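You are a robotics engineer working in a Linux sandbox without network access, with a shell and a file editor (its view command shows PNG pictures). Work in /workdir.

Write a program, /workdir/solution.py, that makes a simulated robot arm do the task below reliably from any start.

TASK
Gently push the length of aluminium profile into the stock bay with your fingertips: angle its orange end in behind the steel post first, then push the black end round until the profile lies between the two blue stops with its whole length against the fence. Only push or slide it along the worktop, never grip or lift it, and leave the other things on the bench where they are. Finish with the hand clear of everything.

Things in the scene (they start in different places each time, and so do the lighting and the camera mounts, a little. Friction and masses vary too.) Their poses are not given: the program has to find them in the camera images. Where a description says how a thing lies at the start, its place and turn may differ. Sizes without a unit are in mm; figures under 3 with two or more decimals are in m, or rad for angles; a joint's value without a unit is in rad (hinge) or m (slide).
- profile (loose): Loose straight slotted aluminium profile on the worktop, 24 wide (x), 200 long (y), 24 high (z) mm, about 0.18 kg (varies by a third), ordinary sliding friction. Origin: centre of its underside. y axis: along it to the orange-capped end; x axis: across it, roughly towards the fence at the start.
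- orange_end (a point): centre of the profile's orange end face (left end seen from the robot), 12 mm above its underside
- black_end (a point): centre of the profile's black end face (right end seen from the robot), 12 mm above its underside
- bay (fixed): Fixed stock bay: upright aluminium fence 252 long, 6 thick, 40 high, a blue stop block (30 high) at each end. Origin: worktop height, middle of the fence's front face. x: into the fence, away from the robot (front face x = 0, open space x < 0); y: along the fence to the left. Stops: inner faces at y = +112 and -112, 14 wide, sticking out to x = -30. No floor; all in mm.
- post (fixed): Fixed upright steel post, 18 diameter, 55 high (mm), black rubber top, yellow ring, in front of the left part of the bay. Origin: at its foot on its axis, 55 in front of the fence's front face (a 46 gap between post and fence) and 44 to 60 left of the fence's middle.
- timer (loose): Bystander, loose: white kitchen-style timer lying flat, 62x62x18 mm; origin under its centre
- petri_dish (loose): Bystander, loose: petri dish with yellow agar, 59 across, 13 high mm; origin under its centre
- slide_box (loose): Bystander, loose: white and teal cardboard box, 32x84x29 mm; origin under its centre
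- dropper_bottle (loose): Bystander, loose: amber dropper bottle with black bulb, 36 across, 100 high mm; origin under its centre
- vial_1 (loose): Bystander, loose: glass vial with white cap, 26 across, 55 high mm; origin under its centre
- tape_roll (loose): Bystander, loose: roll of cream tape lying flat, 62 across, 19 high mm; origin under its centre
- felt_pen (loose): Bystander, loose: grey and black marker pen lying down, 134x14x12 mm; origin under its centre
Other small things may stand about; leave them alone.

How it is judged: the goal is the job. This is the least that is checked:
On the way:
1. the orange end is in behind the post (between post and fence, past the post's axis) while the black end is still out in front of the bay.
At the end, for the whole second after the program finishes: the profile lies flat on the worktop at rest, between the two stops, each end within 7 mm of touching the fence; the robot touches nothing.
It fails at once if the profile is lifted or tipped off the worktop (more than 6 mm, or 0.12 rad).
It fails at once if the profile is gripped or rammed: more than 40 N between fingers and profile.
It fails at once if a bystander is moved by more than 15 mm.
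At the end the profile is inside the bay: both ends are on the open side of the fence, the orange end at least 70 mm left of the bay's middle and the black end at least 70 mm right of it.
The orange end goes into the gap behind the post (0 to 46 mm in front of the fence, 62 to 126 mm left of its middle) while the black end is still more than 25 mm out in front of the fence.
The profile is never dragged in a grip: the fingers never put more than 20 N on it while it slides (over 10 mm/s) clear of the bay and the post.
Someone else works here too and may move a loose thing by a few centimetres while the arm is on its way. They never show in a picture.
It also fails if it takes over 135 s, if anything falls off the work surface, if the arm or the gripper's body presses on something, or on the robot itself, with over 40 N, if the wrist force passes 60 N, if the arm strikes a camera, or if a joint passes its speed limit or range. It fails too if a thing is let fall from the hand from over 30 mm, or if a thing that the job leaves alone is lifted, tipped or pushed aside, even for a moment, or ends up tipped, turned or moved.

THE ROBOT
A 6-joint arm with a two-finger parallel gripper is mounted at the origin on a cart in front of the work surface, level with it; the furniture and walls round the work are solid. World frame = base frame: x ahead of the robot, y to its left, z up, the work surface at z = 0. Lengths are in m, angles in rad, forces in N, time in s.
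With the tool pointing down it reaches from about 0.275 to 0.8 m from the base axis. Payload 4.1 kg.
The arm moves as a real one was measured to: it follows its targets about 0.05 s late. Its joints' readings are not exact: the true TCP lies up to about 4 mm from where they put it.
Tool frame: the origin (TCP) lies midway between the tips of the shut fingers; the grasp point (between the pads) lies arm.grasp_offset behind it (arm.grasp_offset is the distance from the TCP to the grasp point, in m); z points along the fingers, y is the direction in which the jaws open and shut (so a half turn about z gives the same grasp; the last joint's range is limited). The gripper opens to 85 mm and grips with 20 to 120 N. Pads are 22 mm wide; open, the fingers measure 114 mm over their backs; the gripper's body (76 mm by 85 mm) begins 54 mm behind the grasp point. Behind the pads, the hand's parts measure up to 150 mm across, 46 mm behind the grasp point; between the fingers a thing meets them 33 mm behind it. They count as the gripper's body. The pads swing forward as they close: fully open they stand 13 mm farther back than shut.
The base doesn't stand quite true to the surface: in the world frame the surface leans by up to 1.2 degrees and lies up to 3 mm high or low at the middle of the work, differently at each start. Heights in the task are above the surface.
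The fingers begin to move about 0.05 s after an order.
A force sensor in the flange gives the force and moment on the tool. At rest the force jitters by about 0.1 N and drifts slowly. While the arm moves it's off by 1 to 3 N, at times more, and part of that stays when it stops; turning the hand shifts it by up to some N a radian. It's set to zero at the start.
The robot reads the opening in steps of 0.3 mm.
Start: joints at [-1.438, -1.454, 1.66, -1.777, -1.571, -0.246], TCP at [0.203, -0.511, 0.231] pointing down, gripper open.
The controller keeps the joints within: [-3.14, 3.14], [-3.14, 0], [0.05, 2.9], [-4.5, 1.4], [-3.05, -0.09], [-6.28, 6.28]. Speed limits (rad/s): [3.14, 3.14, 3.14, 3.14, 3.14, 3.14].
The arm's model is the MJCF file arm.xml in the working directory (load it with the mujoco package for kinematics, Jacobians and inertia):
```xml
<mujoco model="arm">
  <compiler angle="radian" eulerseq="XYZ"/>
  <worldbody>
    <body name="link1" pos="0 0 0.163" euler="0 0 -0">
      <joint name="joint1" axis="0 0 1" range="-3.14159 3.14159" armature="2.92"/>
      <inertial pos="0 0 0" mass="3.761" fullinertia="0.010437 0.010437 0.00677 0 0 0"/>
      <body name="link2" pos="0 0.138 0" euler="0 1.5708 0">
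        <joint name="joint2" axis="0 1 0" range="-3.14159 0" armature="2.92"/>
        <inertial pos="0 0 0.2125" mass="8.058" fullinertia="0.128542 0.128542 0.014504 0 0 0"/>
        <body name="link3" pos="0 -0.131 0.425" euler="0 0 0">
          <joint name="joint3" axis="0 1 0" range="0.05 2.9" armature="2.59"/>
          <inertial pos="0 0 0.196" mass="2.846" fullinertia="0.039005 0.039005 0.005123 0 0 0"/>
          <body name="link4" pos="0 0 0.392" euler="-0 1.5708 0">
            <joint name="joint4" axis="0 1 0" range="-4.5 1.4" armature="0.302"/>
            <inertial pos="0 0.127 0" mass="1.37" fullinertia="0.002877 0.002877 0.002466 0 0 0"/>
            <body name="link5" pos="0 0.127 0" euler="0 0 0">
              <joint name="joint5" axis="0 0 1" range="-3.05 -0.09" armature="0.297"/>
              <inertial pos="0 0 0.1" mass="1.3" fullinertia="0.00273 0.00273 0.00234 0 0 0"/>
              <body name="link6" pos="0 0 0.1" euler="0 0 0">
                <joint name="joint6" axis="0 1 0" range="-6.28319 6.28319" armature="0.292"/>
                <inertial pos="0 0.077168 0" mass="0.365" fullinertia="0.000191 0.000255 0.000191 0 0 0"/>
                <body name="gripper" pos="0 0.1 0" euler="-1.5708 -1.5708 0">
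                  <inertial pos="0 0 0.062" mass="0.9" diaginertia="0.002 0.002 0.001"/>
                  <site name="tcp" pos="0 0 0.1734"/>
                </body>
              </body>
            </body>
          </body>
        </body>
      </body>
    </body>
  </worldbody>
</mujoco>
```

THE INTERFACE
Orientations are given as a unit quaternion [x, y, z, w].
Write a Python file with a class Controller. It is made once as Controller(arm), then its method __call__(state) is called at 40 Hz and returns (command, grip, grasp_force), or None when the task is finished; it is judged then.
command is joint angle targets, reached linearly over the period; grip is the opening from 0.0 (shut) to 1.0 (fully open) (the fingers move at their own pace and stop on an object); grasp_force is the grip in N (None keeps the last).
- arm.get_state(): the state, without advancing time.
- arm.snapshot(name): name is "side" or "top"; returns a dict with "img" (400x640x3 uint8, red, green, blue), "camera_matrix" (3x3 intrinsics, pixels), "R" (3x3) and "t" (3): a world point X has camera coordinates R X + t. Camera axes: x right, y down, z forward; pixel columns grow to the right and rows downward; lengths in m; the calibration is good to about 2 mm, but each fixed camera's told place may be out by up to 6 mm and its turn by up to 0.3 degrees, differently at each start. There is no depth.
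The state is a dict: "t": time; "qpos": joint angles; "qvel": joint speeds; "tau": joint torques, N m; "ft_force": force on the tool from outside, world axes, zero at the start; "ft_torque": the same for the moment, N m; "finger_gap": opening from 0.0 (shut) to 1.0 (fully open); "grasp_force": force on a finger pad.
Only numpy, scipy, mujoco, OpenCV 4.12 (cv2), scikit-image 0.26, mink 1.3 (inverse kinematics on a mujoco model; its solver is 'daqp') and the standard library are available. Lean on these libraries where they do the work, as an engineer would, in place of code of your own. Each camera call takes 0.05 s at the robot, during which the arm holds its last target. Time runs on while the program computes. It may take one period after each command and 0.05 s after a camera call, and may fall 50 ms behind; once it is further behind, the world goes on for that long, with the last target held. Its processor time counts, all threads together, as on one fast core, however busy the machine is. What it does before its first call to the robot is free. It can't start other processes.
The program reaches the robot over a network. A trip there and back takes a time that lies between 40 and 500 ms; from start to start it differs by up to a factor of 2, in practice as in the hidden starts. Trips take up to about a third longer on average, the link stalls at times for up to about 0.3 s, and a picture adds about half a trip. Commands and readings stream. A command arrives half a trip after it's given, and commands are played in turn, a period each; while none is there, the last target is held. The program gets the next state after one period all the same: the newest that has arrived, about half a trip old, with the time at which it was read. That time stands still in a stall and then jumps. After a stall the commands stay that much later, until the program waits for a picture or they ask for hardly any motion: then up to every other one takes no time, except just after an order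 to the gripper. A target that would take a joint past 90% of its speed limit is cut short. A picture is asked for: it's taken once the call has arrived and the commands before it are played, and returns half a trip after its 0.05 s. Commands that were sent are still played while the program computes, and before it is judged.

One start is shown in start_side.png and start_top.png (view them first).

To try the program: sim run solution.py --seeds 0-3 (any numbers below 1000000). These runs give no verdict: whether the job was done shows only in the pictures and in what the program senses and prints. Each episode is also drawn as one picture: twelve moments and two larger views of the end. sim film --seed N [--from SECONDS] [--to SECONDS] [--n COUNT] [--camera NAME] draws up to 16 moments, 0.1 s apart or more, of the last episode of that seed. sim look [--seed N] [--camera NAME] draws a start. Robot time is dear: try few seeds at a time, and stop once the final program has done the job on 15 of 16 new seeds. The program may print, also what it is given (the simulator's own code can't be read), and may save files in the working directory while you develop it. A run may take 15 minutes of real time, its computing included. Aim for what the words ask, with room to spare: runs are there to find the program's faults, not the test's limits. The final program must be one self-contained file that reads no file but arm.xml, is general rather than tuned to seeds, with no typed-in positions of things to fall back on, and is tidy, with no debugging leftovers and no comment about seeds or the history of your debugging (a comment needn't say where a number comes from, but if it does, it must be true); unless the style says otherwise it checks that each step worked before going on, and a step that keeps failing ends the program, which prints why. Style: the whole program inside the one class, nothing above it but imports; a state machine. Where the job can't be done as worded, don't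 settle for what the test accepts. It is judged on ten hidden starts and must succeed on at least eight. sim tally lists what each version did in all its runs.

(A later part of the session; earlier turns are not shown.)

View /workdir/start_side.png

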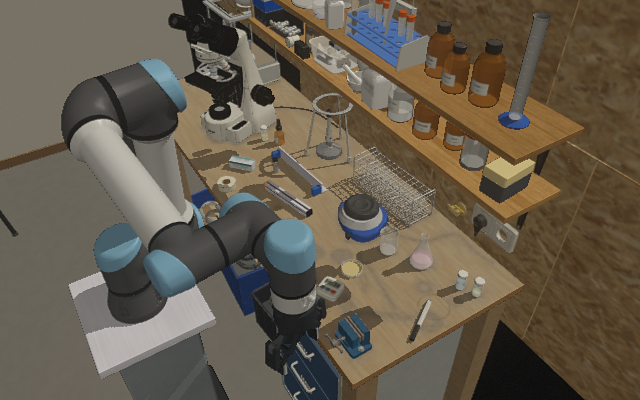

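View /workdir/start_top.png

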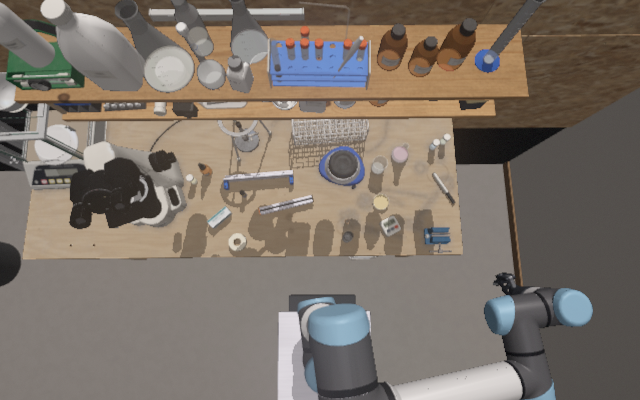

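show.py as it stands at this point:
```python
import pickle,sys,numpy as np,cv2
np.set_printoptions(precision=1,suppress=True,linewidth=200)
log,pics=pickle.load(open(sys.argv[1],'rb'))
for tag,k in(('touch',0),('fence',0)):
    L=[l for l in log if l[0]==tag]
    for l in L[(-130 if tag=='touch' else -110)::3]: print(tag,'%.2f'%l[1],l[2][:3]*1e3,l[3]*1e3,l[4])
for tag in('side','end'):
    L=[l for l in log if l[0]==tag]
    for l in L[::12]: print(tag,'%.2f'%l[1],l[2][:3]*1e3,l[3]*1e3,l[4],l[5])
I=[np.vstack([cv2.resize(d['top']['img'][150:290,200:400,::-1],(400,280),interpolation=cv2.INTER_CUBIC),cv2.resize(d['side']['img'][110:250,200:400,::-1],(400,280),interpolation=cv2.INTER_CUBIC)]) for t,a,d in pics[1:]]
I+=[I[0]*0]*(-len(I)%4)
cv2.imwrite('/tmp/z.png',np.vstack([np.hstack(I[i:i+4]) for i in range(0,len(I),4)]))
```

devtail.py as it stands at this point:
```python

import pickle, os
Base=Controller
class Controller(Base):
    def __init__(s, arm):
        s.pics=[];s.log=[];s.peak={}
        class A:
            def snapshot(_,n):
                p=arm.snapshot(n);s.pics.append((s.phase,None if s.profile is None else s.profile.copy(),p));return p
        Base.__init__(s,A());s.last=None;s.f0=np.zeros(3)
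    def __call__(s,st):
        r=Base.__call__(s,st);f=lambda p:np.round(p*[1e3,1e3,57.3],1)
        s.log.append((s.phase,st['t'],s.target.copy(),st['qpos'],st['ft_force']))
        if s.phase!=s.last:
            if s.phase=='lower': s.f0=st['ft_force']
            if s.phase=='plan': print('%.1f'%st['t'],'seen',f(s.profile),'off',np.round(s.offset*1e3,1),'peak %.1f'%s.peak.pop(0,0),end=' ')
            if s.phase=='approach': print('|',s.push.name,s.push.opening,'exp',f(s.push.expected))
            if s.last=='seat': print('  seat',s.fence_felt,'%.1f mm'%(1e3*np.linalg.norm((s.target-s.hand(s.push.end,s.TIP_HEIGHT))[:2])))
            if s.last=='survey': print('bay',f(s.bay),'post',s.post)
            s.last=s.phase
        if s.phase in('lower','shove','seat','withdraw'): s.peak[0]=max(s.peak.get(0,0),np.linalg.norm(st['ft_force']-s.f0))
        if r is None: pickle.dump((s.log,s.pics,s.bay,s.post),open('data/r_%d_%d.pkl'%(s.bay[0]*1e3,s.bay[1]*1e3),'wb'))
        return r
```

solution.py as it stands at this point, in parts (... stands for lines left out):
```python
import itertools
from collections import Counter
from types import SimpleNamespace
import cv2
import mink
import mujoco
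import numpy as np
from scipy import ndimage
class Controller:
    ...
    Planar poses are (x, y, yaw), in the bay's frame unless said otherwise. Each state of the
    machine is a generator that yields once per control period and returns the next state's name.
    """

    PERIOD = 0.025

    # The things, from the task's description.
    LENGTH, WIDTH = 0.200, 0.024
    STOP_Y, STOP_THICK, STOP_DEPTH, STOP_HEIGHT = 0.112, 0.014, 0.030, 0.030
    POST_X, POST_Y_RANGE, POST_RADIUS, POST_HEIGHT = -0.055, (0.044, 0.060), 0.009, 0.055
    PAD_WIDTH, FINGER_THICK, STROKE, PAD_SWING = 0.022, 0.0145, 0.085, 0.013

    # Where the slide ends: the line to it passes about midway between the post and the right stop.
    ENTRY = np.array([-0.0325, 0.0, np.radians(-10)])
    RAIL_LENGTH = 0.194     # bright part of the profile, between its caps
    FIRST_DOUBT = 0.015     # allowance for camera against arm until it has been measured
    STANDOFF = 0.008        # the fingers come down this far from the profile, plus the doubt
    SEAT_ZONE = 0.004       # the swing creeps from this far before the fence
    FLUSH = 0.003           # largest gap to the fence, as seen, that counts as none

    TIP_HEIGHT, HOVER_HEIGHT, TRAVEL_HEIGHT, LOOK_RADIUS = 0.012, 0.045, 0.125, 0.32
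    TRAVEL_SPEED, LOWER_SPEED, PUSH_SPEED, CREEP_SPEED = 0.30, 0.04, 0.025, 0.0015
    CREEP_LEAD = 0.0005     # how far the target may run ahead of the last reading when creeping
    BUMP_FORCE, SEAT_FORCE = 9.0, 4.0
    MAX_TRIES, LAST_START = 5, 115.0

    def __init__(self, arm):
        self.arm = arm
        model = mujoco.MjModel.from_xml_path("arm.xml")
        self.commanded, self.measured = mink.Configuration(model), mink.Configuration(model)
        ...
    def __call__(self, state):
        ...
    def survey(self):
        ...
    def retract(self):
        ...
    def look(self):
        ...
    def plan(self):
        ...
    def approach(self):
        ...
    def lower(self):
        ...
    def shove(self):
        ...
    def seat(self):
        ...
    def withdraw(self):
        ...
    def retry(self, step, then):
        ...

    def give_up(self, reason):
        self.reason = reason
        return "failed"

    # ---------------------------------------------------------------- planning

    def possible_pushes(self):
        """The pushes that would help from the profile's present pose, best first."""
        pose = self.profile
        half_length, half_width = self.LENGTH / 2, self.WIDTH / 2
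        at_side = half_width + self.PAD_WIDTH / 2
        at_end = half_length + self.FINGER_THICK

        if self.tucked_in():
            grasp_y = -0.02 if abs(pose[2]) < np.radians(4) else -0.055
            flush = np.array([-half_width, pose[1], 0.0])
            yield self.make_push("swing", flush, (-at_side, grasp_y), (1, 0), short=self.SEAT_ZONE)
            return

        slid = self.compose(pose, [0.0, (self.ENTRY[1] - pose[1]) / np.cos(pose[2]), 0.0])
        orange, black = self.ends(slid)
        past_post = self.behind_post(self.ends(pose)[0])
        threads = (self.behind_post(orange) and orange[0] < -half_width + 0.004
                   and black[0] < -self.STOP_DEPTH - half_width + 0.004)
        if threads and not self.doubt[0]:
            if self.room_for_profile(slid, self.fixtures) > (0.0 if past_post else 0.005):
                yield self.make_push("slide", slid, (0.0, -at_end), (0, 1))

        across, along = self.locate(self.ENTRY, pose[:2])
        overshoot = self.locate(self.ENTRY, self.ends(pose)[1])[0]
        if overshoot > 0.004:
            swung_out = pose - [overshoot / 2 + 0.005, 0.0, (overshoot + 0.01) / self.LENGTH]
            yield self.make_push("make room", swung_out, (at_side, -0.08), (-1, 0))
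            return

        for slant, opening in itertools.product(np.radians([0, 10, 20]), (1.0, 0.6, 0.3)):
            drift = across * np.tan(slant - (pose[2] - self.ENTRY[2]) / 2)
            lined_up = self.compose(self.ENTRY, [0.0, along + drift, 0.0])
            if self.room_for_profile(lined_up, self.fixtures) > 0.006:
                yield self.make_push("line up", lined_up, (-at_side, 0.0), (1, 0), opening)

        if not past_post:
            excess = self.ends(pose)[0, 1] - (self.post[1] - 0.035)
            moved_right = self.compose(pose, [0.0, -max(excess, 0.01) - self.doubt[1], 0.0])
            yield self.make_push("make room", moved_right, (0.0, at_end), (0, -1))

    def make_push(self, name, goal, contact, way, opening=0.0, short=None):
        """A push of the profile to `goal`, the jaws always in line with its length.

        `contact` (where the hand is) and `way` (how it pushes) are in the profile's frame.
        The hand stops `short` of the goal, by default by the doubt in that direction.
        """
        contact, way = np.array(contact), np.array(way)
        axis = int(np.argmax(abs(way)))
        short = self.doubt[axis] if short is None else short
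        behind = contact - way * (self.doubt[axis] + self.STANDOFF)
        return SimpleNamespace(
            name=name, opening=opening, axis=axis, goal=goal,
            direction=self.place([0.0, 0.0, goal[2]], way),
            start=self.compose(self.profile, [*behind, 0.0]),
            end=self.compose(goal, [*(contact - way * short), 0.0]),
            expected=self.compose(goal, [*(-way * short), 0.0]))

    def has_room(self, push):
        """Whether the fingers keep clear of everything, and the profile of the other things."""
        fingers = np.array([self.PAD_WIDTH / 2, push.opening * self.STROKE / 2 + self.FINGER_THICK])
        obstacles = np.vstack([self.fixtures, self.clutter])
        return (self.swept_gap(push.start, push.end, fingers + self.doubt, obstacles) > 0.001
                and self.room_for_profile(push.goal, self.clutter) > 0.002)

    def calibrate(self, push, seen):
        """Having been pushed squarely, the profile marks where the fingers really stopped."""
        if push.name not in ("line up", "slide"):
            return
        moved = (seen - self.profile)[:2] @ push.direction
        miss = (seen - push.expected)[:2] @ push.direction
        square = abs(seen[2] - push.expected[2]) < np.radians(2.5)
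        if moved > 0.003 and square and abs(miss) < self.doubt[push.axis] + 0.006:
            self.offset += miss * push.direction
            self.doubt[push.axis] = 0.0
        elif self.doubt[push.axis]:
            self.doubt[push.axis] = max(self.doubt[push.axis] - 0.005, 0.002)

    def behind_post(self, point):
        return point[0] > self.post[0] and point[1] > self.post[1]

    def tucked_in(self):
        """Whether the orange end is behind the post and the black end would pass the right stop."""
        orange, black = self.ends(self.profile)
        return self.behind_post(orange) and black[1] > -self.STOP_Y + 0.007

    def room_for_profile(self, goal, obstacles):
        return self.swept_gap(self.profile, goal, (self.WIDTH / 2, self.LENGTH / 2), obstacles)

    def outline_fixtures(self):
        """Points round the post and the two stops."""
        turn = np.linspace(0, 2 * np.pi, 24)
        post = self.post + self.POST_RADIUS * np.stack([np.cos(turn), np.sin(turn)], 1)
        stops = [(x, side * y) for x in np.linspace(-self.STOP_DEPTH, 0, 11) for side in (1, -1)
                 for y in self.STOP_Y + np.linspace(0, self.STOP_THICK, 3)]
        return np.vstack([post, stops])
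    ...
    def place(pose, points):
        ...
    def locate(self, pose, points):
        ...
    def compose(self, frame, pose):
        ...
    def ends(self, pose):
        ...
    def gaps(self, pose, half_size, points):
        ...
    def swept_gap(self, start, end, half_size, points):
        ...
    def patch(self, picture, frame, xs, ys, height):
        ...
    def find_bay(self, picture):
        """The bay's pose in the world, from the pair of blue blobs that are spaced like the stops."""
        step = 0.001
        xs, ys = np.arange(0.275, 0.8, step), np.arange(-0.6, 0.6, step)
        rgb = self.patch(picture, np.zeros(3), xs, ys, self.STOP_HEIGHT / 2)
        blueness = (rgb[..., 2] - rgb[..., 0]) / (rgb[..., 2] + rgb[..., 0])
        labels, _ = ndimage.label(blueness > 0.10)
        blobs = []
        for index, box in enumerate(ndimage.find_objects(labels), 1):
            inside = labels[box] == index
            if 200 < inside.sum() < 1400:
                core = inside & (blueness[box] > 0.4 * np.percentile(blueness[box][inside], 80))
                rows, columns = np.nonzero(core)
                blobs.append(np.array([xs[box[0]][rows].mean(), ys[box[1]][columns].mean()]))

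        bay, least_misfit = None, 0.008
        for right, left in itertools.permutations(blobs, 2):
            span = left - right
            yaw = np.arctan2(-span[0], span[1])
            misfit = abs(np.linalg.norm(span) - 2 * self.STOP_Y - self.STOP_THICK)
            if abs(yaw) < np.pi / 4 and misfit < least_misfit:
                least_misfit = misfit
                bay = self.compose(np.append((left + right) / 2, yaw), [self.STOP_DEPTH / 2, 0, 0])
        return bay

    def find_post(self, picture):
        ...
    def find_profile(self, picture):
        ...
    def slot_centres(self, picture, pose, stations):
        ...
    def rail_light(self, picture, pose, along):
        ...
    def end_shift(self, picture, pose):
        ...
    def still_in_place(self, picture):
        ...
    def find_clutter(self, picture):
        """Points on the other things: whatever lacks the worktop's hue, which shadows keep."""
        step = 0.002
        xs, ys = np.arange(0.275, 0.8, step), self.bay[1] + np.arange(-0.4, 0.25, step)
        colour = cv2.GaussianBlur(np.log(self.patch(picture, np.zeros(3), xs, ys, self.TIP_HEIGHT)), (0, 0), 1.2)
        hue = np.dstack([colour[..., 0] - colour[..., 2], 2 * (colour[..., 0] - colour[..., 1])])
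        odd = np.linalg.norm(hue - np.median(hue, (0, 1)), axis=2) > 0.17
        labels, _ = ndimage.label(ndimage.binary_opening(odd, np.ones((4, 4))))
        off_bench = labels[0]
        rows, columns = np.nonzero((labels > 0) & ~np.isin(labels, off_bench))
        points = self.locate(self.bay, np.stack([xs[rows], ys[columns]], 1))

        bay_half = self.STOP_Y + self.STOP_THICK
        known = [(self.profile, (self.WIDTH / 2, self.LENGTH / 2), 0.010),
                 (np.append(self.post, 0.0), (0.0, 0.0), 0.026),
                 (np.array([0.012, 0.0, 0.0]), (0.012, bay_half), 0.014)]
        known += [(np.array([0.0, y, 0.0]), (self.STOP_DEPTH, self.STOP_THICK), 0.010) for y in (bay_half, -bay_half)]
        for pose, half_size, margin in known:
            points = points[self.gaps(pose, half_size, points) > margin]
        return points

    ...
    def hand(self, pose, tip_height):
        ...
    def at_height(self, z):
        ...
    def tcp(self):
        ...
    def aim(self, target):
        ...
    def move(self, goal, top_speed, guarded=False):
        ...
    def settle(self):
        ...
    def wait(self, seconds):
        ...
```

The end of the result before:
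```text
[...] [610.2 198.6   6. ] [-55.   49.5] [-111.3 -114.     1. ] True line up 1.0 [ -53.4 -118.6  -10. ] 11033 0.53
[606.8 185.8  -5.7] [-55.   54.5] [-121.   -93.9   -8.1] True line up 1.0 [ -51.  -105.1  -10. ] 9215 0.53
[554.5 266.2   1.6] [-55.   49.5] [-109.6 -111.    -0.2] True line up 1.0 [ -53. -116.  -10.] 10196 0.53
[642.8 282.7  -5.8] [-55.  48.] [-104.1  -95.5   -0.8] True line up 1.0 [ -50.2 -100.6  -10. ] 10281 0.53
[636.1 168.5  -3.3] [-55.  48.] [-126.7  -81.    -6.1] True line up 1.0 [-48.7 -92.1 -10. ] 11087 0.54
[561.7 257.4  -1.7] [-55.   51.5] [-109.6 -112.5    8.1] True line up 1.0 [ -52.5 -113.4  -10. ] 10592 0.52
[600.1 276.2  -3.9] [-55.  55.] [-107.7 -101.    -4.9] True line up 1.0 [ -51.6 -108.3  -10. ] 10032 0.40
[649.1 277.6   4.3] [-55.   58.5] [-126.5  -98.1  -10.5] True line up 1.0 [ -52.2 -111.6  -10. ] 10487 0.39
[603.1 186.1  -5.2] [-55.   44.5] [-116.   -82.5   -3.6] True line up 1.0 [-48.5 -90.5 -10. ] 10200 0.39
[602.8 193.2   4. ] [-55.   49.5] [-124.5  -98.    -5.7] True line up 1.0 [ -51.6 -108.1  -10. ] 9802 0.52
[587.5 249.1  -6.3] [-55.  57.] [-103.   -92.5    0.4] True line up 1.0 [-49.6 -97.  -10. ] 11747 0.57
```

```bash
cd /workdir; cat solution.py devtail.py > dev.py; sim run dev.py --seeds 6,11 2>&1 || true
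```

```text
seed 6: ran (78.49 s, 2.01 s of it while the program computed)
  peaks (forces smoothed over 0.04 s; joint_speed as a share of its limit): {'wrist_N': 7.46, 'joint_speed': 0.47}
  printed:
    bay [561.7 257.4  -1.7] post [-0.055   0.0515]
    3.3 seen [-109.6 -112.5    8.1] off [0. 0.] peak 0.0 | line up 1.0 exp [ -67.3 -110.8  -10. ]
    14.8 seen [ -68.1 -111.   -10.3] off [-0.8  0.1] peak 1.4 | line up 1.0 exp [ -52.6 -113.7  -10. ]
    24.1 seen [ -52.6 -114.   -10.3] off [-0.8  0.1] peak 3.5 | slide 0.0 exp [-34.6 -14.8 -10.3]
    39.9 seen [-34.7 -15.5 -10.5] off [-0.9 -0.6] peak 3.5 | slide 0.0 exp [-31.8   0.  -10.5]
    49.2 seen [-32.   -0.6 -10.5] off [-1.1 -1.2] peak 2.2 | swing 0.0 exp [-16.   -0.6   0. ]
      seat True 2.4 mm
    62.6 seen [-14.7  -0.5   0.8] off [-1.1 -1.2] peak 6.4 | swing 0.0 exp [-16.   -0.5   0. ]
      seat True 3.1 mm
    75.9 seen [-13.6  -0.    0. ] off [-1.1 -1.2] peak 7.6 done: the profile lies against the fence, between the stops
seed 11: ran (62.89 s, 2.12 s of it while the program computed)
  peaks (forces smoothed over 0.04 s; joint_speed as a share of its limit): {'wrist_N': 8.58, 'joint_speed': 0.46}
  printed:
    bay [587.5 249.1  -6.3] post [-0.055  0.057]
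    3.2 seen [-103.   -92.5    0.4] off [0. 0.] peak 0.0 | line up 1.0 exp [-64.4 -94.4 -10. ]
    14.2 seen [-75.1 -95.  -10.4] off [-10.3   1.8] peak 2.0 | line up 1.0 exp [-50.  -99.5 -10. ]
    23.9 seen [-50.  -98.5 -10.8] off [-10.5   1.9] peak 2.0 | slide 0.0 exp [-34.1 -14.7 -10.8]
    38.7 seen [-34.3 -19.6 -10.8] off [-11.4  -2.9] peak 2.0 | slide 0.0 exp [-30.6   0.  -10.8]
    48.1 seen [-31.2  -0.2 -10.6] off [-11.5  -3.1] peak 2.1 | swing 0.0 exp [-16.   -0.2   0. ]
      seat True 2.8 mm
    60.7 seen [-12.9  -0.5  -0.7] off [-11.5  -3.1] peak 8.8 done: the profile lies against the fence, between the stops
seed 6 drawn, picture: /workdir/pics/film_15_6.png
seed 11 drawn, picture: /workdir/pics/film_15_11.png
2 run
```

View /workdir/pics/film_15_6.png

```bash
cd /workdir; cat > sh2.py <<'E'
import pickle,sys,numpy as np,cv2
from solution import Controller
np.set_printoptions(precision=1,suppress=True,linewidth=200)
c=Controller(None);rows=[]
for f in sys.argv[1:]:
    log,pics,c.bay,c.post=pickle.load(open(f,'rb'))
    S=[l for l in log if l[0]=='seat']
    for l in S[::6]:
        c.state={'qpos':l[3]};print('%.2f'%l[1],c.locate(c.bay,l[2][:2])*1e3,c.locate(c.bay,c.tcp()[:2])*1e3,l[4])
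    for ph,pr,p in pics[1:]:
        if ph=='plan': rows.append(c.patch(p,c.bay,np.arange(.03,-.16,-.0008),np.arange(.14,-.23,-.0008),.024).clip(0,255).astype('uint8')[...,::-1])
        elif ph=='look': rows.append(c.patch(p,c.bay,np.arange(.03,-.16,-.0008),np.arange(.14,-.23,-.0008),.024).clip(0,255).astype('uint8')[...,::-1])
rows+=[rows[0]*0]*(-len(rows)%4)
cv2.imwrite('/tmp/z.png',np.vstack([np.hstack(rows[i:i+4]) for i in range(0,len(rows),4)]))
E
python sh2.py data/r_*
```

View /tmp/z.png

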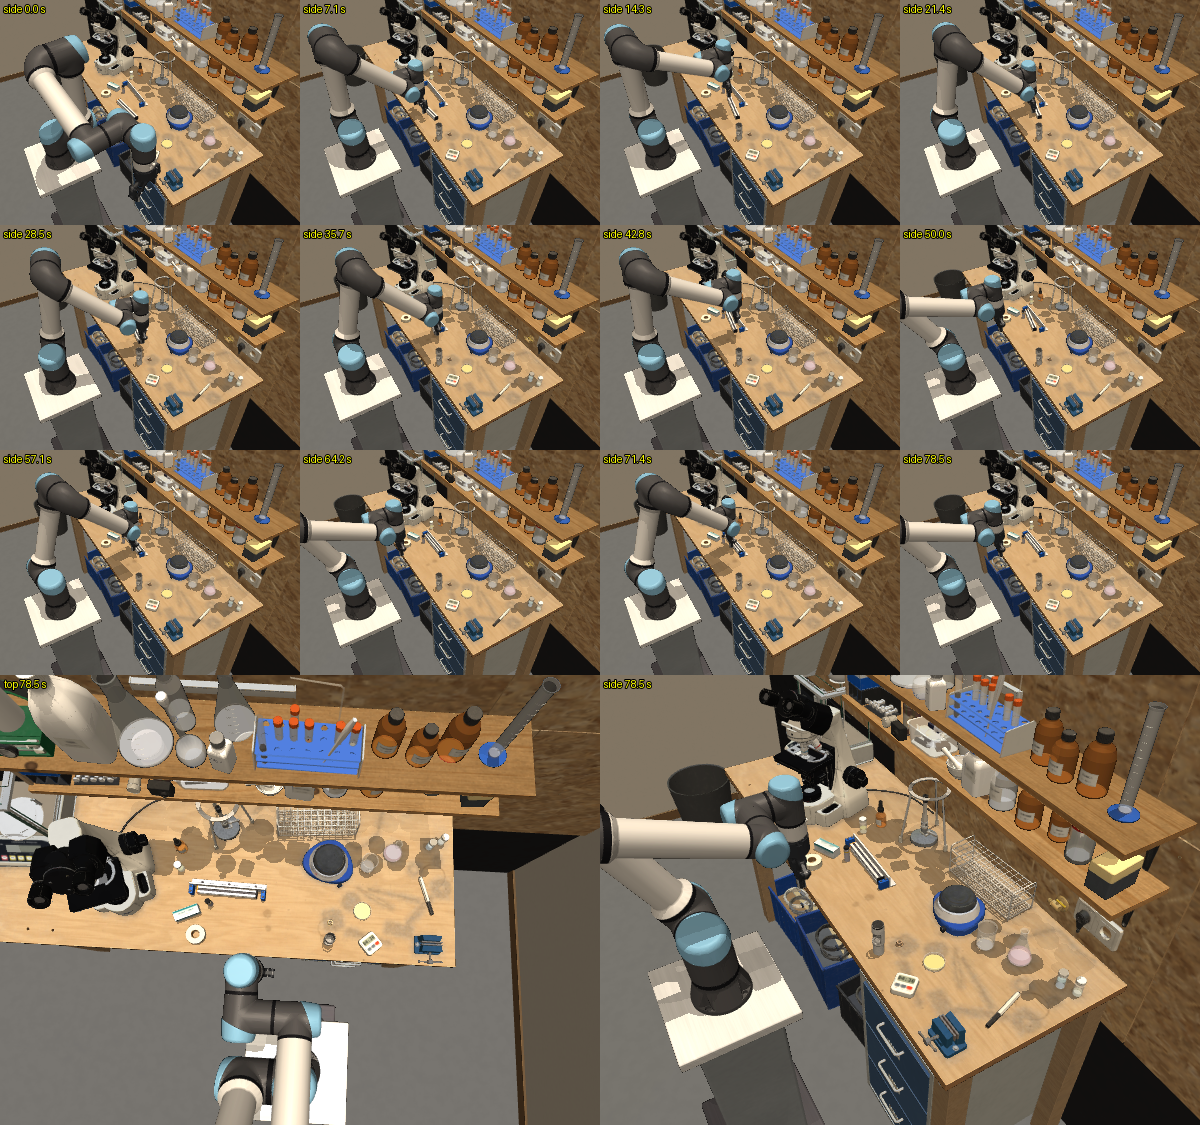

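```text
56.49 [-37.9 -54.4] [-42.3 -53.5] [-3.8  0.2  0.2]
56.62 [-37.9 -54.4] [-40.5 -53.9] [-3.9 -0.2 -0.1]
56.77 [-37.9 -54.4] [-38.9 -54.2] [-3.6 -0.4 -0.4]
56.92 [-37.9 -54.4] [-38.1 -54.4] [-3.6 -0.2 -0.3]
57.10 [-37.7 -54.4] [-38.  -54.4] [-3.7 -0.3 -0.2]
57.18 [-37.5 -54.4] [-38.  -54.4] [-3.7 -0.4 -0.2]
57.40 [-37.4 -54.4] [-38.  -54.4] [-3.6 -0.5 -0.5]
57.52 [-37.3 -54.4] [-38.  -54.4] [-3.6 -0.4 -0.5]
57.62 [-37.1 -54.4] [-37.8 -54.4] [-3.9 -0.4 -0.4]
57.77 [-36.9 -54.4] [-37.5 -54.4] [-3.8 -0.5 -0.4]
57.97 [-36.8 -54.4] [-37.4 -54.4] [-3.7 -0.4 -0.4]
58.11 [-36.6 -54.4] [-37.2 -54.4] [-3.9 -0.4 -0.5]
58.29 [-36.4 -54.4] [-37.1 -54.4] [-3.8 -0.3 -0.3]
58.44 [-36.3 -54.4] [-36.9 -54.4] [-3.9 -0.3 -0. ]
58.53 [-36.2 -54.4] [-36.8 -54.4] [-3.9 -0.3 -0.2]
58.75 [-36.  -54.4] [-36.6 -54.4] [-5.  -0.6  0.4]
58.88 [-35.9 -54.4] [-36.5 -54.4] [-6.3 -0.3  0.9]
58.99 [-35.9 -54.4] [-36.5 -54.4] [-6.3 -0.6  0.8]
59.12 [-35.8 -54.4] [-36.4 -54.4] [-6.6  0.1  0.9]
59.26 [-35.6 -54.4] [-36.2 -54.3] [-6.8  0.1  1.3]
59.48 [-35.6 -54.4] [-36.2 -54.3] [-7.  -0.1  1.5]
68.33 [-37.9 -19.3] [-44.4 -19.8] [-3.1 -0.2  0.3]
68.48 [-37.9 -19.3] [-43.1 -19.7] [-3.4 -0.2 -0.2]
68.51 [-37.9 -19.3] [-42.6 -19.6] [-3.3  0.  -0.4]
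68.78 [-37.9 -19.3] [-37.9 -19.3] [-3.5 -0.2  0. ]
68.95 [-37.6 -19.3] [-37.9 -19.3] [-3.6 -0.2  0.2]
69.08 [-37.5 -19.3] [-37.9 -19.3] [-3.8 -0.3  0.2]
69.22 [-37.4 -19.3] [-37.9 -19.3] [-3.7 -0.4  0.1]
69.28 [-37.3 -19.3] [-37.8 -19.3] [-3.6 -0.5  0.1]
69.56 [-37.2 -19.3] [-37.5 -19.3] [-3.6 -0.5 -0. ]
69.71 [-36.9 -19.3] [-37.4 -19.3] [-3.6 -0.2  0.1]
69.74 [-36.9 -19.3] [-37.4 -19.3] [-3.6 -0.2  0. ]
69.89 [-36.8 -19.3] [-37.3 -19.3] [-3.6 -0.2  0.1]
70.10 [-36.6 -19.3] [-37.  -19.3] [-3.6 -0.1  0.2]
70.27 [-36.4 -19.3] [-36.9 -19.3] [-3.5 -0.3  0.4]
70.42 [-36.3 -19.3] [-36.8 -19.3] [-3.5 -0.5  0.3]
70.54 [-36.1 -19.3] [-36.6 -19.3] [-3.7 -0.3  0.3]
70.65 [-36.  -19.3] [-36.5 -19.3] [-3.5 -0.6  0.2]
70.87 [-35.9 -19.3] [-36.4 -19.3] [-4.3 -0.6  0.2]
71.00 [-35.8 -19.3] [-36.3 -19.3] [-5.6 -0.6  1.6]
71.20 [-35.7 -19.3] [-36.2 -19.3] [-6.  -0.1  1.6]
71.34 [-35.6 -19.3] [-36.1 -19.3] [-7.2 -0.5  2.4]
71.47 [-35.5 -19.3] [-36.  -19.2] [-6.4 -0.3  1.8]
71.62 [-35.5 -19.3] [-36.  -19.2] [-6.9 -0.2  2.4]
71.78 [-35.3 -19.3] [-35.8 -19.2] [-6.5  0.1  1.8]
71.90 [-35.2 -19.3] [-35.7 -19.2] [-6.3  0.2  1.6]
72.10 [-35.2 -19.3] [-35.7 -19.2] [-6.7  0.5  1.6]
72.25 [-35.1 -19.3] [-35.6 -19.2] [-6.2  0.6  1.5]
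72.37 [-35.  -19.3] [-35.5 -19.2] [-6.1  0.9  1.6]
72.55 [-34.9 -19.3] [-35.4 -19.1] [-6.3  0.6  1.5]
72.65 [-34.9 -19.3] [-35.4 -19.1] [-6.8  0.8  2.2]
54.88 [-27.5 -52. ] [-31.7 -51.2] [0.2 0.2 0.3]
55.03 [-27.5 -52. ] [-29.6 -51.6] [-0.   0.6  0.7]
55.18 [-27.5 -52. ] [-28.2 -51.9] [-0.1  1.   1. ]
55.33 [-27.5 -52. ] [-27.6 -52. ] [-0.1  0.9  1.1]
55.46 [-27.3 -52. ] [-27.6 -52. ] [0.3 0.8 1. ]
55.63 [-27.1 -52. ] [-27.6 -52. ] [0.1 0.6 1. ]
55.79 [-26.9 -52. ] [-27.4 -52. ] [-0.2  0.8  0.9]
55.87 [-26.7 -52. ] [-27.3 -52. ] [0.1 0.7 0.8]
56.04 [-26.5 -52. ] [-27. -52.] [-0.   0.1  1. ]
56.23 [-26.2 -52. ] [-26.7 -52. ] [0.1 0.3 0.6]
56.39 [-26. -52.] [-26.5 -52. ] [-0.   0.3  0.7]
56.52 [-25.8 -52. ] [-26.3 -52. ] [0.1 0.4 0.6]
56.67 [-25.6 -52. ] [-26.1 -52. ] [-0.1  0.4  1. ]
56.83 [-25.3 -52. ] [-25.9 -52. ] [-0.1  0.3  0.9]
56.97 [-25.1 -52. ] [-25.7 -52. ] [-1.6  0.3  1.7]
57.12 [-25. -52.] [-25.5 -52. ] [-1.8  0.8  2.4]
57.29 [-24.8 -52. ] [-25.4 -51.9] [-1.8  1.2  2.5]
57.42 [-24.7 -52. ] [-25.3 -51.9] [-2.3  1.6  2.2]
```

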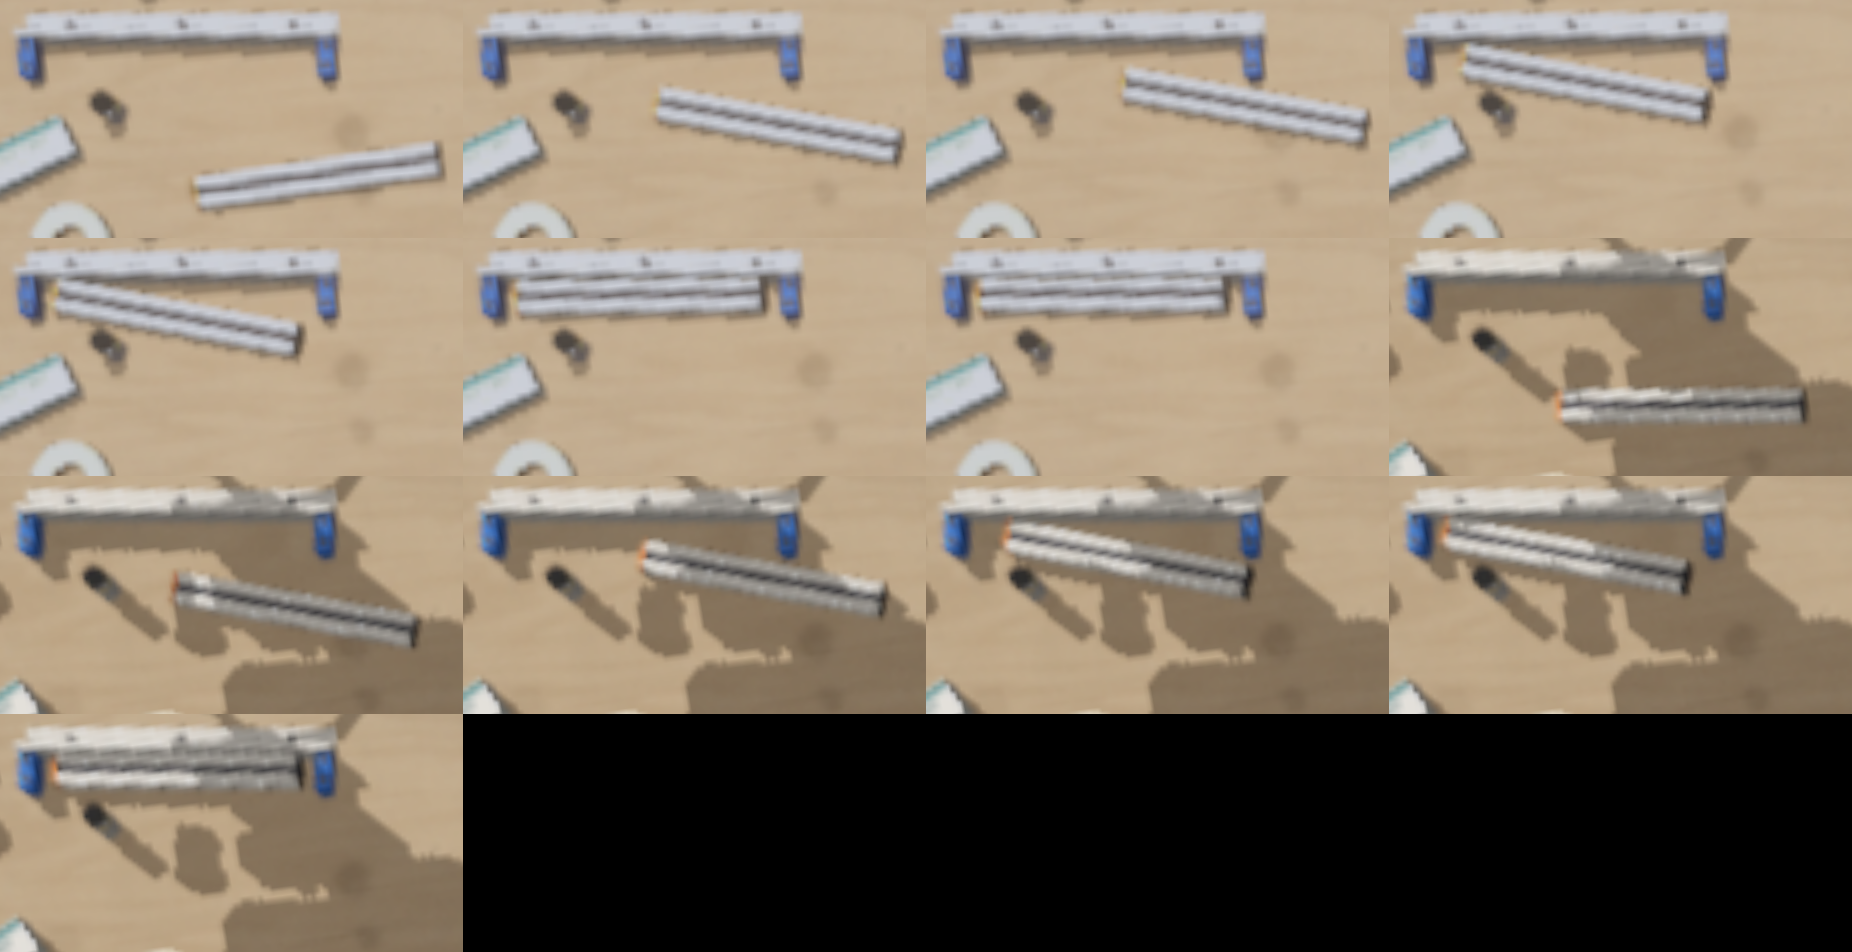

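```bash
cd /workdir; python - <<'E'
s=open('solution.py').read()
s=s.replace("BUMP_FORCE, SEAT_FORCE = 9.0, 4.0","BUMP_FORCE, SEAT_FORCE = 9.0, 7.0")
s=s.replace("rgb = self.patch(picture, np.zeros(3), xs, ys, self.STOP_HEIGHT / 2)","rgb = self.patch(picture, np.zeros(3), xs, ys, self.STOP_HEIGHT * 2 / 3)  # the tops show best")
open('solution.py','w').write(s)
E
cat > mc.py <<'E'
import numpy as np,collections,sys
from solution import Controller
np.set_printoptions(precision=1,suppress=True,linewidth=200)
rng=np.random.default_rng(0);K=[1e3,1e3,57.3];res=collections.Counter()
c0=Controller(None)
def sim(c,true,push,bias):
    # quasi-static pushing with two contact points, ellipsoidal limit surface, sticking contact
    true=true.copy();worst=1;rho2=.006
    way=np.round(c.locate(np.array([0,0,push.goal[2]]),push.direction));ax=push.axis
    h=push.opening*.0425+.0145
    pts=np.array([[.011*way[0],h],[.011*way[0],-h]]) if ax==0 else np.array([[.011,.0145*way[1]],[-.011,.0145*way[1]]])
    prev=None
    for p in np.linspace(push.start,push.end,150):
        p=p+np.append(bias-c.offset,0);W=c.place(p,pts);touch=False
        for it in range(12):
          for w in W:
            l=c.locate(true,w);pen=l[ax]*way[ax]+(.012,.1)[ax]
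            if pen>0 and abs(l[1-ax])<(.1,.0125)[ax]:
                m=l[0]*way[1]-l[1]*way[0];k=pen/(1+m*m/rho2);touch=True
                true=c.compose(true,[*(k*way),k*m/rho2])
        if touch and prev is not None and ax==0: true=c.compose(true,[0,c.locate(true,p[:2])[1]-prev,0])
        prev=c.locate(true,p[:2])[1]
        worst=min(worst,c.gaps(true,(.012,.1),c.fixtures).min())
    return true,worst
for n in range(300):
    c=c0;c.__init__(None);c.post=np.array([-.055,rng.uniform(.044,.06)]);c.fixtures=c.outline_fixtures();c.clutter=np.zeros((0,2))
    a=rng.uniform(0,6.28);r=rng.uniform(.02,.045)
    true=np.array([rng.uniform(-.13,-.1)+r*np.cos(a),rng.uniform(-.118,-.076)+r*np.sin(a),np.radians(rng.uniform(-12,12)+rng.uniform(-10,10))]);t0=true.copy()
    if c.gaps(true,(.012,.1),c.fixtures).min()<.004: continue
    bias=rng.normal(0,.005,2).clip(-.014,.014);seq=[];worst=1;out='many';last=None
    for i in range(9):
        seen=true+rng.normal(0,1,3)*[.0005,.0008,.005]
        if last: c.calibrate(last,seen)
        c.profile=seen
        if c.tucked_in(): out='ok';break
        last=next(filter(c.has_room,c.possible_pushes()),None)
        if last is None: out='none';break
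        true,w=sim(c,true,last,bias);worst=min(worst,w);seq.append(last.name[0]+str(last.axis))
    if worst<0:out+='+hit'
    res[out,len(seq)]+=1
    if out!='ok' or len(seq)>6: print(out,t0*K,c.post[1].round(3),bias*1e3,seq,true*K,round(worst*1e3,1))
print(sorted(res.items()))
E
time python mc.py
```

```text
none+hit [-123.7 -135.    -4.3] 0.06 [1.1 1.8] ['l0', 'l0', 's1'] [-45.1 -13.   -2. ] -8.5
none [ -86.1 -101.2   20.9] 0.051 [4.7 0.2] [] [ -86.1 -101.2   20.9] 1000.0
none+hit [-105.8 -150.8   14. ] 0.051 [ 8.4 -1.4] ['l0', 'l0', 's1'] [-45.9 -14.6  -2.8] -8.8
none+hit [-139.1 -123.3  -13. ] 0.048 [ -5.9 -12. ] ['l0', 'l0', 's1'] [-44.7 -27.7  -2.8] -6.9
many [ -85.5 -140.4   21. ] 0.055 [-0.1  0.2] ['m0', 'm0', 'm0', 'l0', 'm0', 'l0', 'l0', 'l0', 'l0'] [ -58.1 -138.2   -9.1] 11.6
none+hit [-111.8 -143.6    1. ] 0.05 [-2.3  6.1] ['l0', 'l0', 's1'] [-44.6  -9.4  -1.4] -9.1
many [-92.5 -74.8  18.8] 0.048 [-6.7  1.8] ['l0', 'l0', 'l0', 'l0', 'l0', 'l0', 'l0', 'l0', 'l0'] [-49.9 -70.8  -6.1] 8.9
none+hit [-129.4 -122.2   -3.5] 0.045 [-1.6 -9.5] ['l0', 'l0', 's1'] [-43.1 -24.6  -3.4] -5.0
none+hit [ -68.9 -135.8   -6.7] 0.055 [-1.6  0.7] ['l0', 'l0', 'l0', 'l0', 's1'] [-43.7 -14.5  -2.5] -6.7
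none+hit [-110.3 -137.5  -10.1] 0.047 [-3.5 -0.6] ['l0', 'l0', 's1'] [-45.1 -16.2  -1.9] -9.0
many [ -67.4 -113.1   -0.4] 0.049 [-9.4 -3.4] ['l0', 'l0', 'l0', 'l0', 'l0', 'l0', 'l0', 'l0', 'l0'] [ -58.6 -114.    -4.9] 16.3
none+hit [-140.9 -128.3   -1.1] 0.05 [-4.6 -0.8] ['l0', 'l0', 's1'] [-43.6 -16.7  -2.8] -6.4
none+hit [ -85.4 -124.8   -5.5] 0.047 [-1.4 -2.3] ['l0', 'l0', 's1'] [-42.6 -17.3  -3.4] -4.8
none+hit [-127.1 -140.    -8.1] 0.045 [-4.4 -9.6] ['l0', 'l0', 's1'] [-45.5 -24.8  -2.3] -8.6
many [ -86.5 -146.6   11.6] 0.06 [6.6 5.2] ['m0', 'm0', 'm0', 'm0', 'm0', 'm0', 'm0', 'm0', 'm0'] [ -86.5 -146.6   11.6] 47.5
none+hit [-128.8 -150.5   14.6] 0.05 [-5.2  5.6] ['l0', 'l0', 's1'] [-45.9 -10.5  -1.3] -10.6
none+hit [-122.1 -126.2  -11.2] 0.057 [-4.9  0.3] ['l0', 'l0', 's1'] [-43.9 -15.7  -2.6] -6.7
none+hit [ -83.4 -131.1   -6.8] 0.046 [ 1.8 -0.8] ['l0', 'l0', 's1'] [-43.6 -15.4  -2.9] -6.5
none+hit [-131.4 -124.5   -8.8] 0.056 [ 3.8 -2.8] ['l0', 'l0', 's1'] [-43.4 -17.1  -2.9] -5.7
none+hit [-121.6 -125.1   -1. ] 0.055 [-3.4 10.3] ['l0', 'l0', 's1'] [-42.4  -5.4  -2.4] -5.8
none+hit [-153.9 -126.4   -8. ] 0.045 [-1.6 -2.4] ['l0', 'l0', 's1'] [-44.7 -17.7  -2.3] -8.2
none+hit [ -93.1 -146.3    5.9] 0.05 [-0.1 -2. ] ['l0', 'l0', 'l0', 's1'] [-49.9 -17.   -1.9] -12.0
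none+hit [-134.  -136.1  -13.8] 0.059 [1.1 0.9] ['l0', 'l0', 's1'] [-45.2 -13.9  -1.5] -9.3
none+hit [-144.7 -135.2    8.1] 0.051 [-7.1 -4.5] ['l0', 'l0', 's1'] [-44.1 -20.8  -2.6] -6.8
none+hit [-121.  -151.2  -16.1] 0.049 [-9.1  1.5] ['l0', 'l0', 's1'] [-47.5 -15.4  -0.6] -12.0
none [-95.7 -50.5  -5.6] 0.048 [  2.5 -14. ] [] [-95.7 -50.5  -5.6] 1000.0
many [ -89.5 -103.7   16.5] 0.051 [-2.8  2.2] ['m0', 'l0', 'l0', 'l0', 'l0', 'l0', 'l0', 'l0', 'l0'] [ -52.2 -100.4   -7. ] 11.4
many [ -89.5 -110.8    4.2] 0.053 [-7.8  4.7] ['l0', 'l0', 'l0', 'l0', 'l0', 'l0', 'l0', 'l0', 'l0'] [ -63.3 -114.5  -10. ] 20.4
none [-101.6  -77.4   20.2] 0.046 [-5.1 -6.7] ['l0', 'l0', 'l0', 'l0', 'l0'] [-47.8 -71.8  -6.3] 7.9
none+hit [ -94.4 -130.9   -2.4] 0.052 [6.4 1.2] ['l0', 'l0', 's1'] [-42.  -12.8  -2.3] -5.4
many [ -82.8 -101.7   14.9] 0.05 [-5.6  0.4] ['m0', 'l0', 'l0', 'l0', 'l0', 'l0', 'l0', 'l0', 'l0'] [ -55.1 -101.7   -7. ] 14.1
many [-63.3 -93.6  11.1] 0.06 [-7.6 -5. ] ['m0', 'l0', 'l0', 'l0', 'l0', 'l0', 'l0', 'l0', 'l0'] [-55.1 -96.1  -6.8] 14.5
none+hit [-118.9 -136.     1.6] 0.049 [-6.4 -5.9] ['l0', 'l0', 's1'] [-44.7 -21.9  -2.7] -7.4
none+hit [-111.7 -140.6    7.4] 0.05 [-2.5 -5.2] ['l0', 'l0', 's1'] [-44.8 -20.4  -2.5] -7.7
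many [-72.  -83.    4.6] 0.048 [-1.4 -3.2] ['l0', 'l0', 'l0', 'l0', 'l0', 'l0', 'l0', 'l0', 'l0'] [-48.3 -84.4  -8. ] 10.0
many [-79.2 -73.5   9.4] 0.045 [-3.1  2.8] ['l0', 'l0', 'l0', 'l0', 'l0', 'l0', 'l0', 'l0', 'l0'] [-49.1 -73.7  -8.1] 7.7
many [ -84.2 -127.4   12.1] 0.046 [14.  -0.4] ['m0', 'm0', 'm0', 'm0', 'm0', 'm0', 'm0', 'm0', 'm0'] [ -84.2 -127.4   12.1] 41.3
none+hit [-112.9 -154.4   -4.3] 0.046 [-3.9 -4.4] ['l0', 'l0', 's1'] [-46.9 -19.9  -1.2] -11.5
many [ -78.4 -102.4    8.1] 0.057 [ 1.6 -0.4] ['m0', 'l0', 'm0', 'l0', 'l0', 'l0', 'l0', 'l0', 'l0'] [ -49.9 -102.1   -9.1] 9.2
none [-88.2 -59.7  11.8] 0.052 [ 2.4 -3.4] ['l0'] [-51.8 -62.3  -5.7] 3.9
none+hit [-112.1 -142.    10.6] 0.052 [-1.5 -0.4] ['l0', 'l0', 's1'] [-43.8 -15.6  -2.3] -7.1
many [ -77.2 -138.9    4.4] 0.057 [4.2 8.7] ['m0', 'm0', 'm0', 'm0', 'm0', 'm0', 'm0', 'm0', 'm0'] [ -77.2 -138.9    4.4] 36.0
many [-71.6 -88.5  -2. ] 0.044 [-6.8  3.9] ['l0', 'l0', 'l0', 'l0', 'l0', 'l0', 'l0', 'l0', 'l0'] [-58.1 -91.6 -10. ] 19.2
many [ -80.8 -119.     9.8] 0.06 [-4.1  7. ] ['m0', 'l0', 'l0', 'l0', 'l0', 'l0', 'l0', 'l0', 'l0'] [ -57.7 -119.6   -7.2] 14.5
none+hit [ -85.5 -101.4    9.2] 0.048 [ 4.3 -7.7] ['l0', 'm0', 'l0', 'm0', 'l0', 's1'] [-40.  -21.9  -4.2] -1.0
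none+hit [-109.2 -127.3   -8.7] 0.046 [-7.6  2.1] ['l0', 'l0', 's1'] [-43.3 -14.4  -2.5] -6.6
many [-92.7 -69.2  16.7] 0.051 [-7.7  3.8] ['l0', 'l0', 'l0', 'l0', 'l0', 'l0', 'l0', 'l0', 'l0'] [-52.  -67.5  -7.4] 7.7
none+hit [-116.1 -134.4   -5.6] 0.054 [ 5.1 -4.1] ['l0', 'l0', 's1'] [-44.3 -18.3  -2.2] -7.6
none+hit [-117.9 -144.1   -7.2] 0.051 [ 4.6 -2.8] ['l0', 'l0', 's1'] [-46.  -17.   -1.5] -10.2
none+hit [ -89.2 -139.3   -1. ] 0.053 [-3.6  4.5] ['l0', 'l0', 's1'] [-46.1 -11.2  -1.8] -10.1
none [-75.9 -94.4  17.7] 0.053 [ 0.1 -3.7] [] [-75.9 -94.4  17.7] 1000.0
none+hit [-118.1 -126.    -8.6] 0.046 [3. 3.] ['l0', 'l0', 's1'] [-43.1 -11.6  -2.7] -6.4
many [ -61.  -106.5  -19.7] 0.057 [-8.4  2.2] ['l0', 'l0', 'l0', 'l0', 'l0', 'l0', 'l0', 'l0', 'l0'] [ -55.6 -108.   -16.5] 13.7
many [ -70.7 -108.1  -13. ] 0.051 [-13.7  -5.4] ['l0', 'l0', 'l0', 'l0', 'l0', 'l0', 'l0', 'l0', 'l0'] [ -66.1 -108.1  -10.2] 24.2
ok [-86.9 -46.1   9.2] 0.06 [-3.4  2.7] ['m1', 'l0', 'l0', 'l0', 'l0', 's1', 's1'] [-33.8  -0.8  -9.8] 9.9
none+hit [-149.4 -116.4   -9.6] 0.049 [-4.3  4.4] ['l0', 'l0', 's1'] [-43.4 -11.3  -2.8] -6.5
none [-74.6 -62.3  10.9] 0.057 [-1.8 -3.9] [] [-74.6 -62.3  10.9] 1000.0
ok+hit [-103.8  -88.4   16.4] 0.053 [-2.4 -7.9] ['l0', 'l0', 'l0', 'l0', 's1', 's1', 's1'] [-38.6   0.7  -4.3] -0.7
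none+hit [-78.3 -70.1   9.2] 0.059 [1.4 4.1] ['l0', 'l0', 'l0', 's1'] [-40.9 -10.7  -5. ] -0.8
none+hit [-132.1 -151.8    0.5] 0.049 [2.9 0.7] ['l0', 'l0', 's1'] [-46.5 -13.9  -1.1] -11.4
none+hit [-149.2 -151.1   -5.9] 0.059 [ 6.  -2.5] ['l0', 'l0', 's1'] [-48.  -16.7  -0.6] -12.0
none+hit [-133.9 -124.7   -4.3] 0.051 [-0.9  3. ] ['l0', 'l0', 's1'] [-42.9 -12.3  -2.8] -5.8
many [ -76.  -111.6    7.8] 0.045 [-5.1 -1.2] ['m0', 'l0', 'l0', 'l0', 'l0', 'l0', 'l0', 'l0', 'l0'] [ -56.3 -112.7   -7. ] 14.1
none+hit [-121.5 -133.6   10.1] 0.057 [-5.  -0.1] ['l0', 'l0', 's1'] [-43.1 -15.8  -2.9] -5.3
many [-85.2 -97.9  14.9] 0.057 [-0.3 -8.1] ['m0', 'm0', 'm0', 'm0', 'm0', 'm0', 'm0', 'm0', 'm0'] [-86.  -97.9  14.3] 34.1
none+hit [-126.3 -134.3  -12.9] 0.054 [4.5 2.5] ['l0', 'l0', 's1'] [-45.6 -11.9  -1.6] -9.7
none+hit [-124.2 -147.1   -3.1] 0.055 [-7.9  3.2] ['l0', 'l0', 's1'] [-46.4 -13.2  -1. ] -11.2
none+hit [ -91.  -123.3  -15.4] 0.056 [ 12.9 -11.7] ['l0', 's1'] [-44.1 -24.3  -3. ] -5.9
many [ -71.5 -115.3  -19.3] 0.058 [-2.1  3.4] ['l0', 'l0', 'l0', 'l0', 'l0', 'l0', 'l0', 'l0', 'l0'] [ -56.8 -118.2  -11.3] 13.1
many [ -83.8 -104.     7.8] 0.05 [-9.   2.9] ['l0', 'l0', 'l0', 'l0', 'l0', 'l0', 'l0', 'l0', 'l0'] [ -59.1 -105.2   -6.8] 17.7
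many [ -68.5 -113.1    0. ] 0.047 [ 0.1 -6.5] ['l0', 'm0', 'l0', 'l0', 'l0', 'l0', 'l0', 'l0', 'l0'] [ -51.9 -114.6   -8.3] 9.3
none [-80.9 -66.   12.2] 0.045 [ 1.3 -1.5] ['l0'] [-51.5 -70.7  -1.9] 4.4
none+hit [-125.9 -143.7    9.7] 0.052 [1. 1.] ['l0', 'l0', 's1'] [-43.6 -13.8  -1.9] -7.4
none+hit [-130.2 -144.7   -3.1] 0.053 [ 0.2 -1.5] ['l0', 'l0', 's1'] [-45.3 -16.3  -1.6] -9.3
[(('many', 9), 23), (('none', 0), 4), (('none', 1), 2), (('none', 5), 1), (('none+hit', 2), 1), (('none+hit', 3), 37), (('none+hit', 4), 2), (('none+hit', 5), 1), (('none+hit', 6), 1), (('ok', 3), 17), (('ok', 4), 196), (('ok', 5), 7), (('ok', 6), 3), (('ok', 7), 1), (('ok+hit', 7), 1)]

real	0m35.412s
user	0m35.912s
sys	0m0.080s
```

```bash
cd /workdir; python - <<'E'
s=open('solution.py').read()
a=s.index("    def possible_pushes(self):");b=s.index("    def behind_post(self, point):")
s=s[:a]+'''    def possible_pushes(self):
        """The pushes that would help from the profile's present pose, best first."""
        if self.tucked_in():
            yield self.swing()
            return
        yield from self.slides()
        overshoot = self.locate(self.ENTRY, self.ends(self.profile)[1])[0]
        if overshoot > 0.004:
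            yield self.black_end_out(overshoot + 0.02)
        else:
            yield from self.line_ups()
        if not self.behind_post(self.ends(self.profile)[0]):
            yield self.nudge_right()

    def swing(self):
        """Push beside the black end, or near the middle once little angle is left."""
        along = -0.02 if abs(self.profile[2]) < np.radians(4) else -0.055
        flush = np.array([-self.WIDTH / 2, self.profile[1], 0.0])
        return self.make_push("swing", flush, (1, 0), along, short=self.SEAT_ZONE)

    def slides(self):
        """Push lengthwise, if that leads in behind the post; from afar, only up to the post."""
        pose = self.profile
        home = self.compose(pose, [0.0, (self.ENTRY[1] - pose[1]) / np.cos(pose[2]), 0.0])
        orange, black = self.ends(home) + [self.WIDTH / 2, 0.0]
        to_post = self.post[1] - self.ends(pose)[0, 1]
        threads = self.behind_post(self.ends(home)[0]) and orange[0] < 0.004 and black[0] < 0.004 - self.STOP_DEPTH
        clear = self.room_for_profile(home, self.fixtures) > (0.005 if to_post > 0 else 0.0)
        if threads and clear and not self.doubt[0]:
            goal = self.compose(pose, [0.0, to_post - 0.005, 0.0]) if to_post > 0.045 else home
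            yield self.make_push("slide", goal, (0, 1))

    def line_ups(self):
        """Push sideways onto the entry line, slanting to the right if the post is in the way."""
        across, along = self.locate(self.ENTRY, self.profile[:2])
        mean_turn = (self.profile[2] - self.ENTRY[2]) / 2
        for slant in np.radians([0, 10, 20]):
            goal = self.compose(self.ENTRY, [0.0, along + across * np.tan(slant - mean_turn), 0.0])
            if self.room_for_profile(goal, self.fixtures) > 0.006:
                for opening in (1.0, 0.6, 0.3):
                    yield self.make_push("line up", goal, (1, 0), opening=opening)

    def black_end_out(self, distance):
        """Push the black end from behind, turning the profile about its orange end."""
        goal = self.profile - [distance / 2, 0.0, distance / self.LENGTH]
        return self.make_push("make room", goal, (-1, 0), along=-0.088, short=0.0)

    def nudge_right(self):
        """Push the orange end until it is well to the right of the post."""
        distance = max(self.ends(self.profile)[0, 1] - self.post[1] + 0.045, 0.025)
        return self.make_push("make room", self.compose(self.profile, [0.0, -distance, 0.0]), (0, -1), short=0.0)

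    def make_push(self, name, goal, way, along=0.0, opening=0.0, short=None):
        """A push of the profile to `goal`, the jaws always in line with its length.

        `way` is the push's direction in the profile's frame and `along` its place on a long side.
        The hand stops `short` of the goal, by default by the doubt in that direction.
        """
        way = np.array(way)
        axis = int(np.argmax(abs(way)))
        fingers = np.array([self.PAD_WIDTH / 2, opening * self.STROKE / 2 + self.FINGER_THICK])
        contact = [0.0, along] - way * (self.HALF_SIZE + fingers)
        short = self.doubt[axis] if short is None else short
        return SimpleNamespace(
            name=name, goal=goal, way=way, axis=axis, opening=opening, fingers=fingers,
            start=self.compose(self.profile, [*(contact - way * (self.doubt[axis] + self.STANDOFF)), 0.0]),
            end=self.compose(goal, [*(contact - way * short), 0.0]),
            direction=self.place([0.0, 0.0, goal[2]], way))

    def has_room(self, push):
        """Whether the fingers keep clear of everything, and the profile of the other things."""
        obstacles = np.vstack([self.fixtures, self.clutter])
        return (self.swept_gap(push.start, push.end, push.fingers + self.doubt, obstacles) > 0.001
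                and self.room_for_profile(push.goal, self.clutter) > 0.002)

    def calibrate(self, push, seen):
        """If a push moved the profile, the profile now marks where the fingers really stopped."""
        if push.name not in ("line up", "slide"):
            return
        corners = self.place(push.end, push.fingers * [[1, 1], [1, -1], [-1, 1], [-1, -1]])
        gap = -(self.locate(seen, corners) @ push.way).max() - self.HALF_SIZE[push.axis]
        moved = ((self.ends(seen) - self.ends(self.profile)) @ push.direction).max() > 0.003
        doubt = self.doubt[push.axis]
        if moved and abs(gap) < doubt + 0.006:
            self.offset += gap * push.direction
            self.doubt[push.axis] = 0.0
        elif doubt and not moved:
            self.offset += min(gap - doubt, 0.0) * push.direction   # it fell short: reach farther

'''+s[b:]
s=s.replace("(self.WIDTH / 2, self.LENGTH / 2)","self.HALF_SIZE")
s=s.replace("    LENGTH, WIDTH = 0.200, 0.024\n","    LENGTH, WIDTH = 0.200, 0.024\n    HALF_SIZE = np.array([WIDTH, LENGTH]) / 2\n")
open('solution.py','w').write(s)
m=open('mc.py').read()
m=m.replace("m=l[0]*way[1]-l[1]*way[0];","m=(l[0]*way[1]-l[1]*way[0])*(ax==0);")
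open('mc.py','w').write(m)
E
sed -i "s/'exp',f(s.push.expected)/'goal',f(s.push.goal)/" devtail.py; python mc.py
```

```text
none [-110.   -59.7   11.7] 0.049 [ 4.  -2.4] ['l0'] [-54.7 -65.1 -10. ] 4.4
none [-72.  -74.3   7.1] 0.05 [ 2.9 -5.2] [] [-72.  -74.3   7.1] 1000.0
none [-98.5 -47.3  -5.4] 0.052 [-4.   2.2] [] [-98.5 -47.3  -5.4] 1000.0
many [ -68.9 -134.1  -20.1] 0.048 [ 9.  -4.4] ['l0', 'l0', 'l0', 'l0', 'l0', 'l0', 'l0', 'l0', 'l0'] [ -55.7 -138.7  -12. ] 7.6
none [-105.1  -63.4   14.1] 0.055 [-3.  -7.4] ['l0'] [-58.5 -59.8  -8.3] 4.7
none [-103.6  -44.3  -11.1] 0.052 [-8.4 -2.5] [] [-103.6  -44.3  -11.1] 1000.0
none [-95.8 -69.7  17.5] 0.051 [6.2 4.2] ['l0'] [-50.9 -61.2  -8. ] 3.5
none [-141.7  -50.1   11.3] 0.054 [ -7.1 -11.5] ['l0'] [-63.4 -60.1 -10. ] 4.9
[(('many', 9), 1), (('none', 0), 3), (('none', 1), 4), (('ok', 3), 12), (('ok', 4), 269), (('ok', 5), 7)]
```

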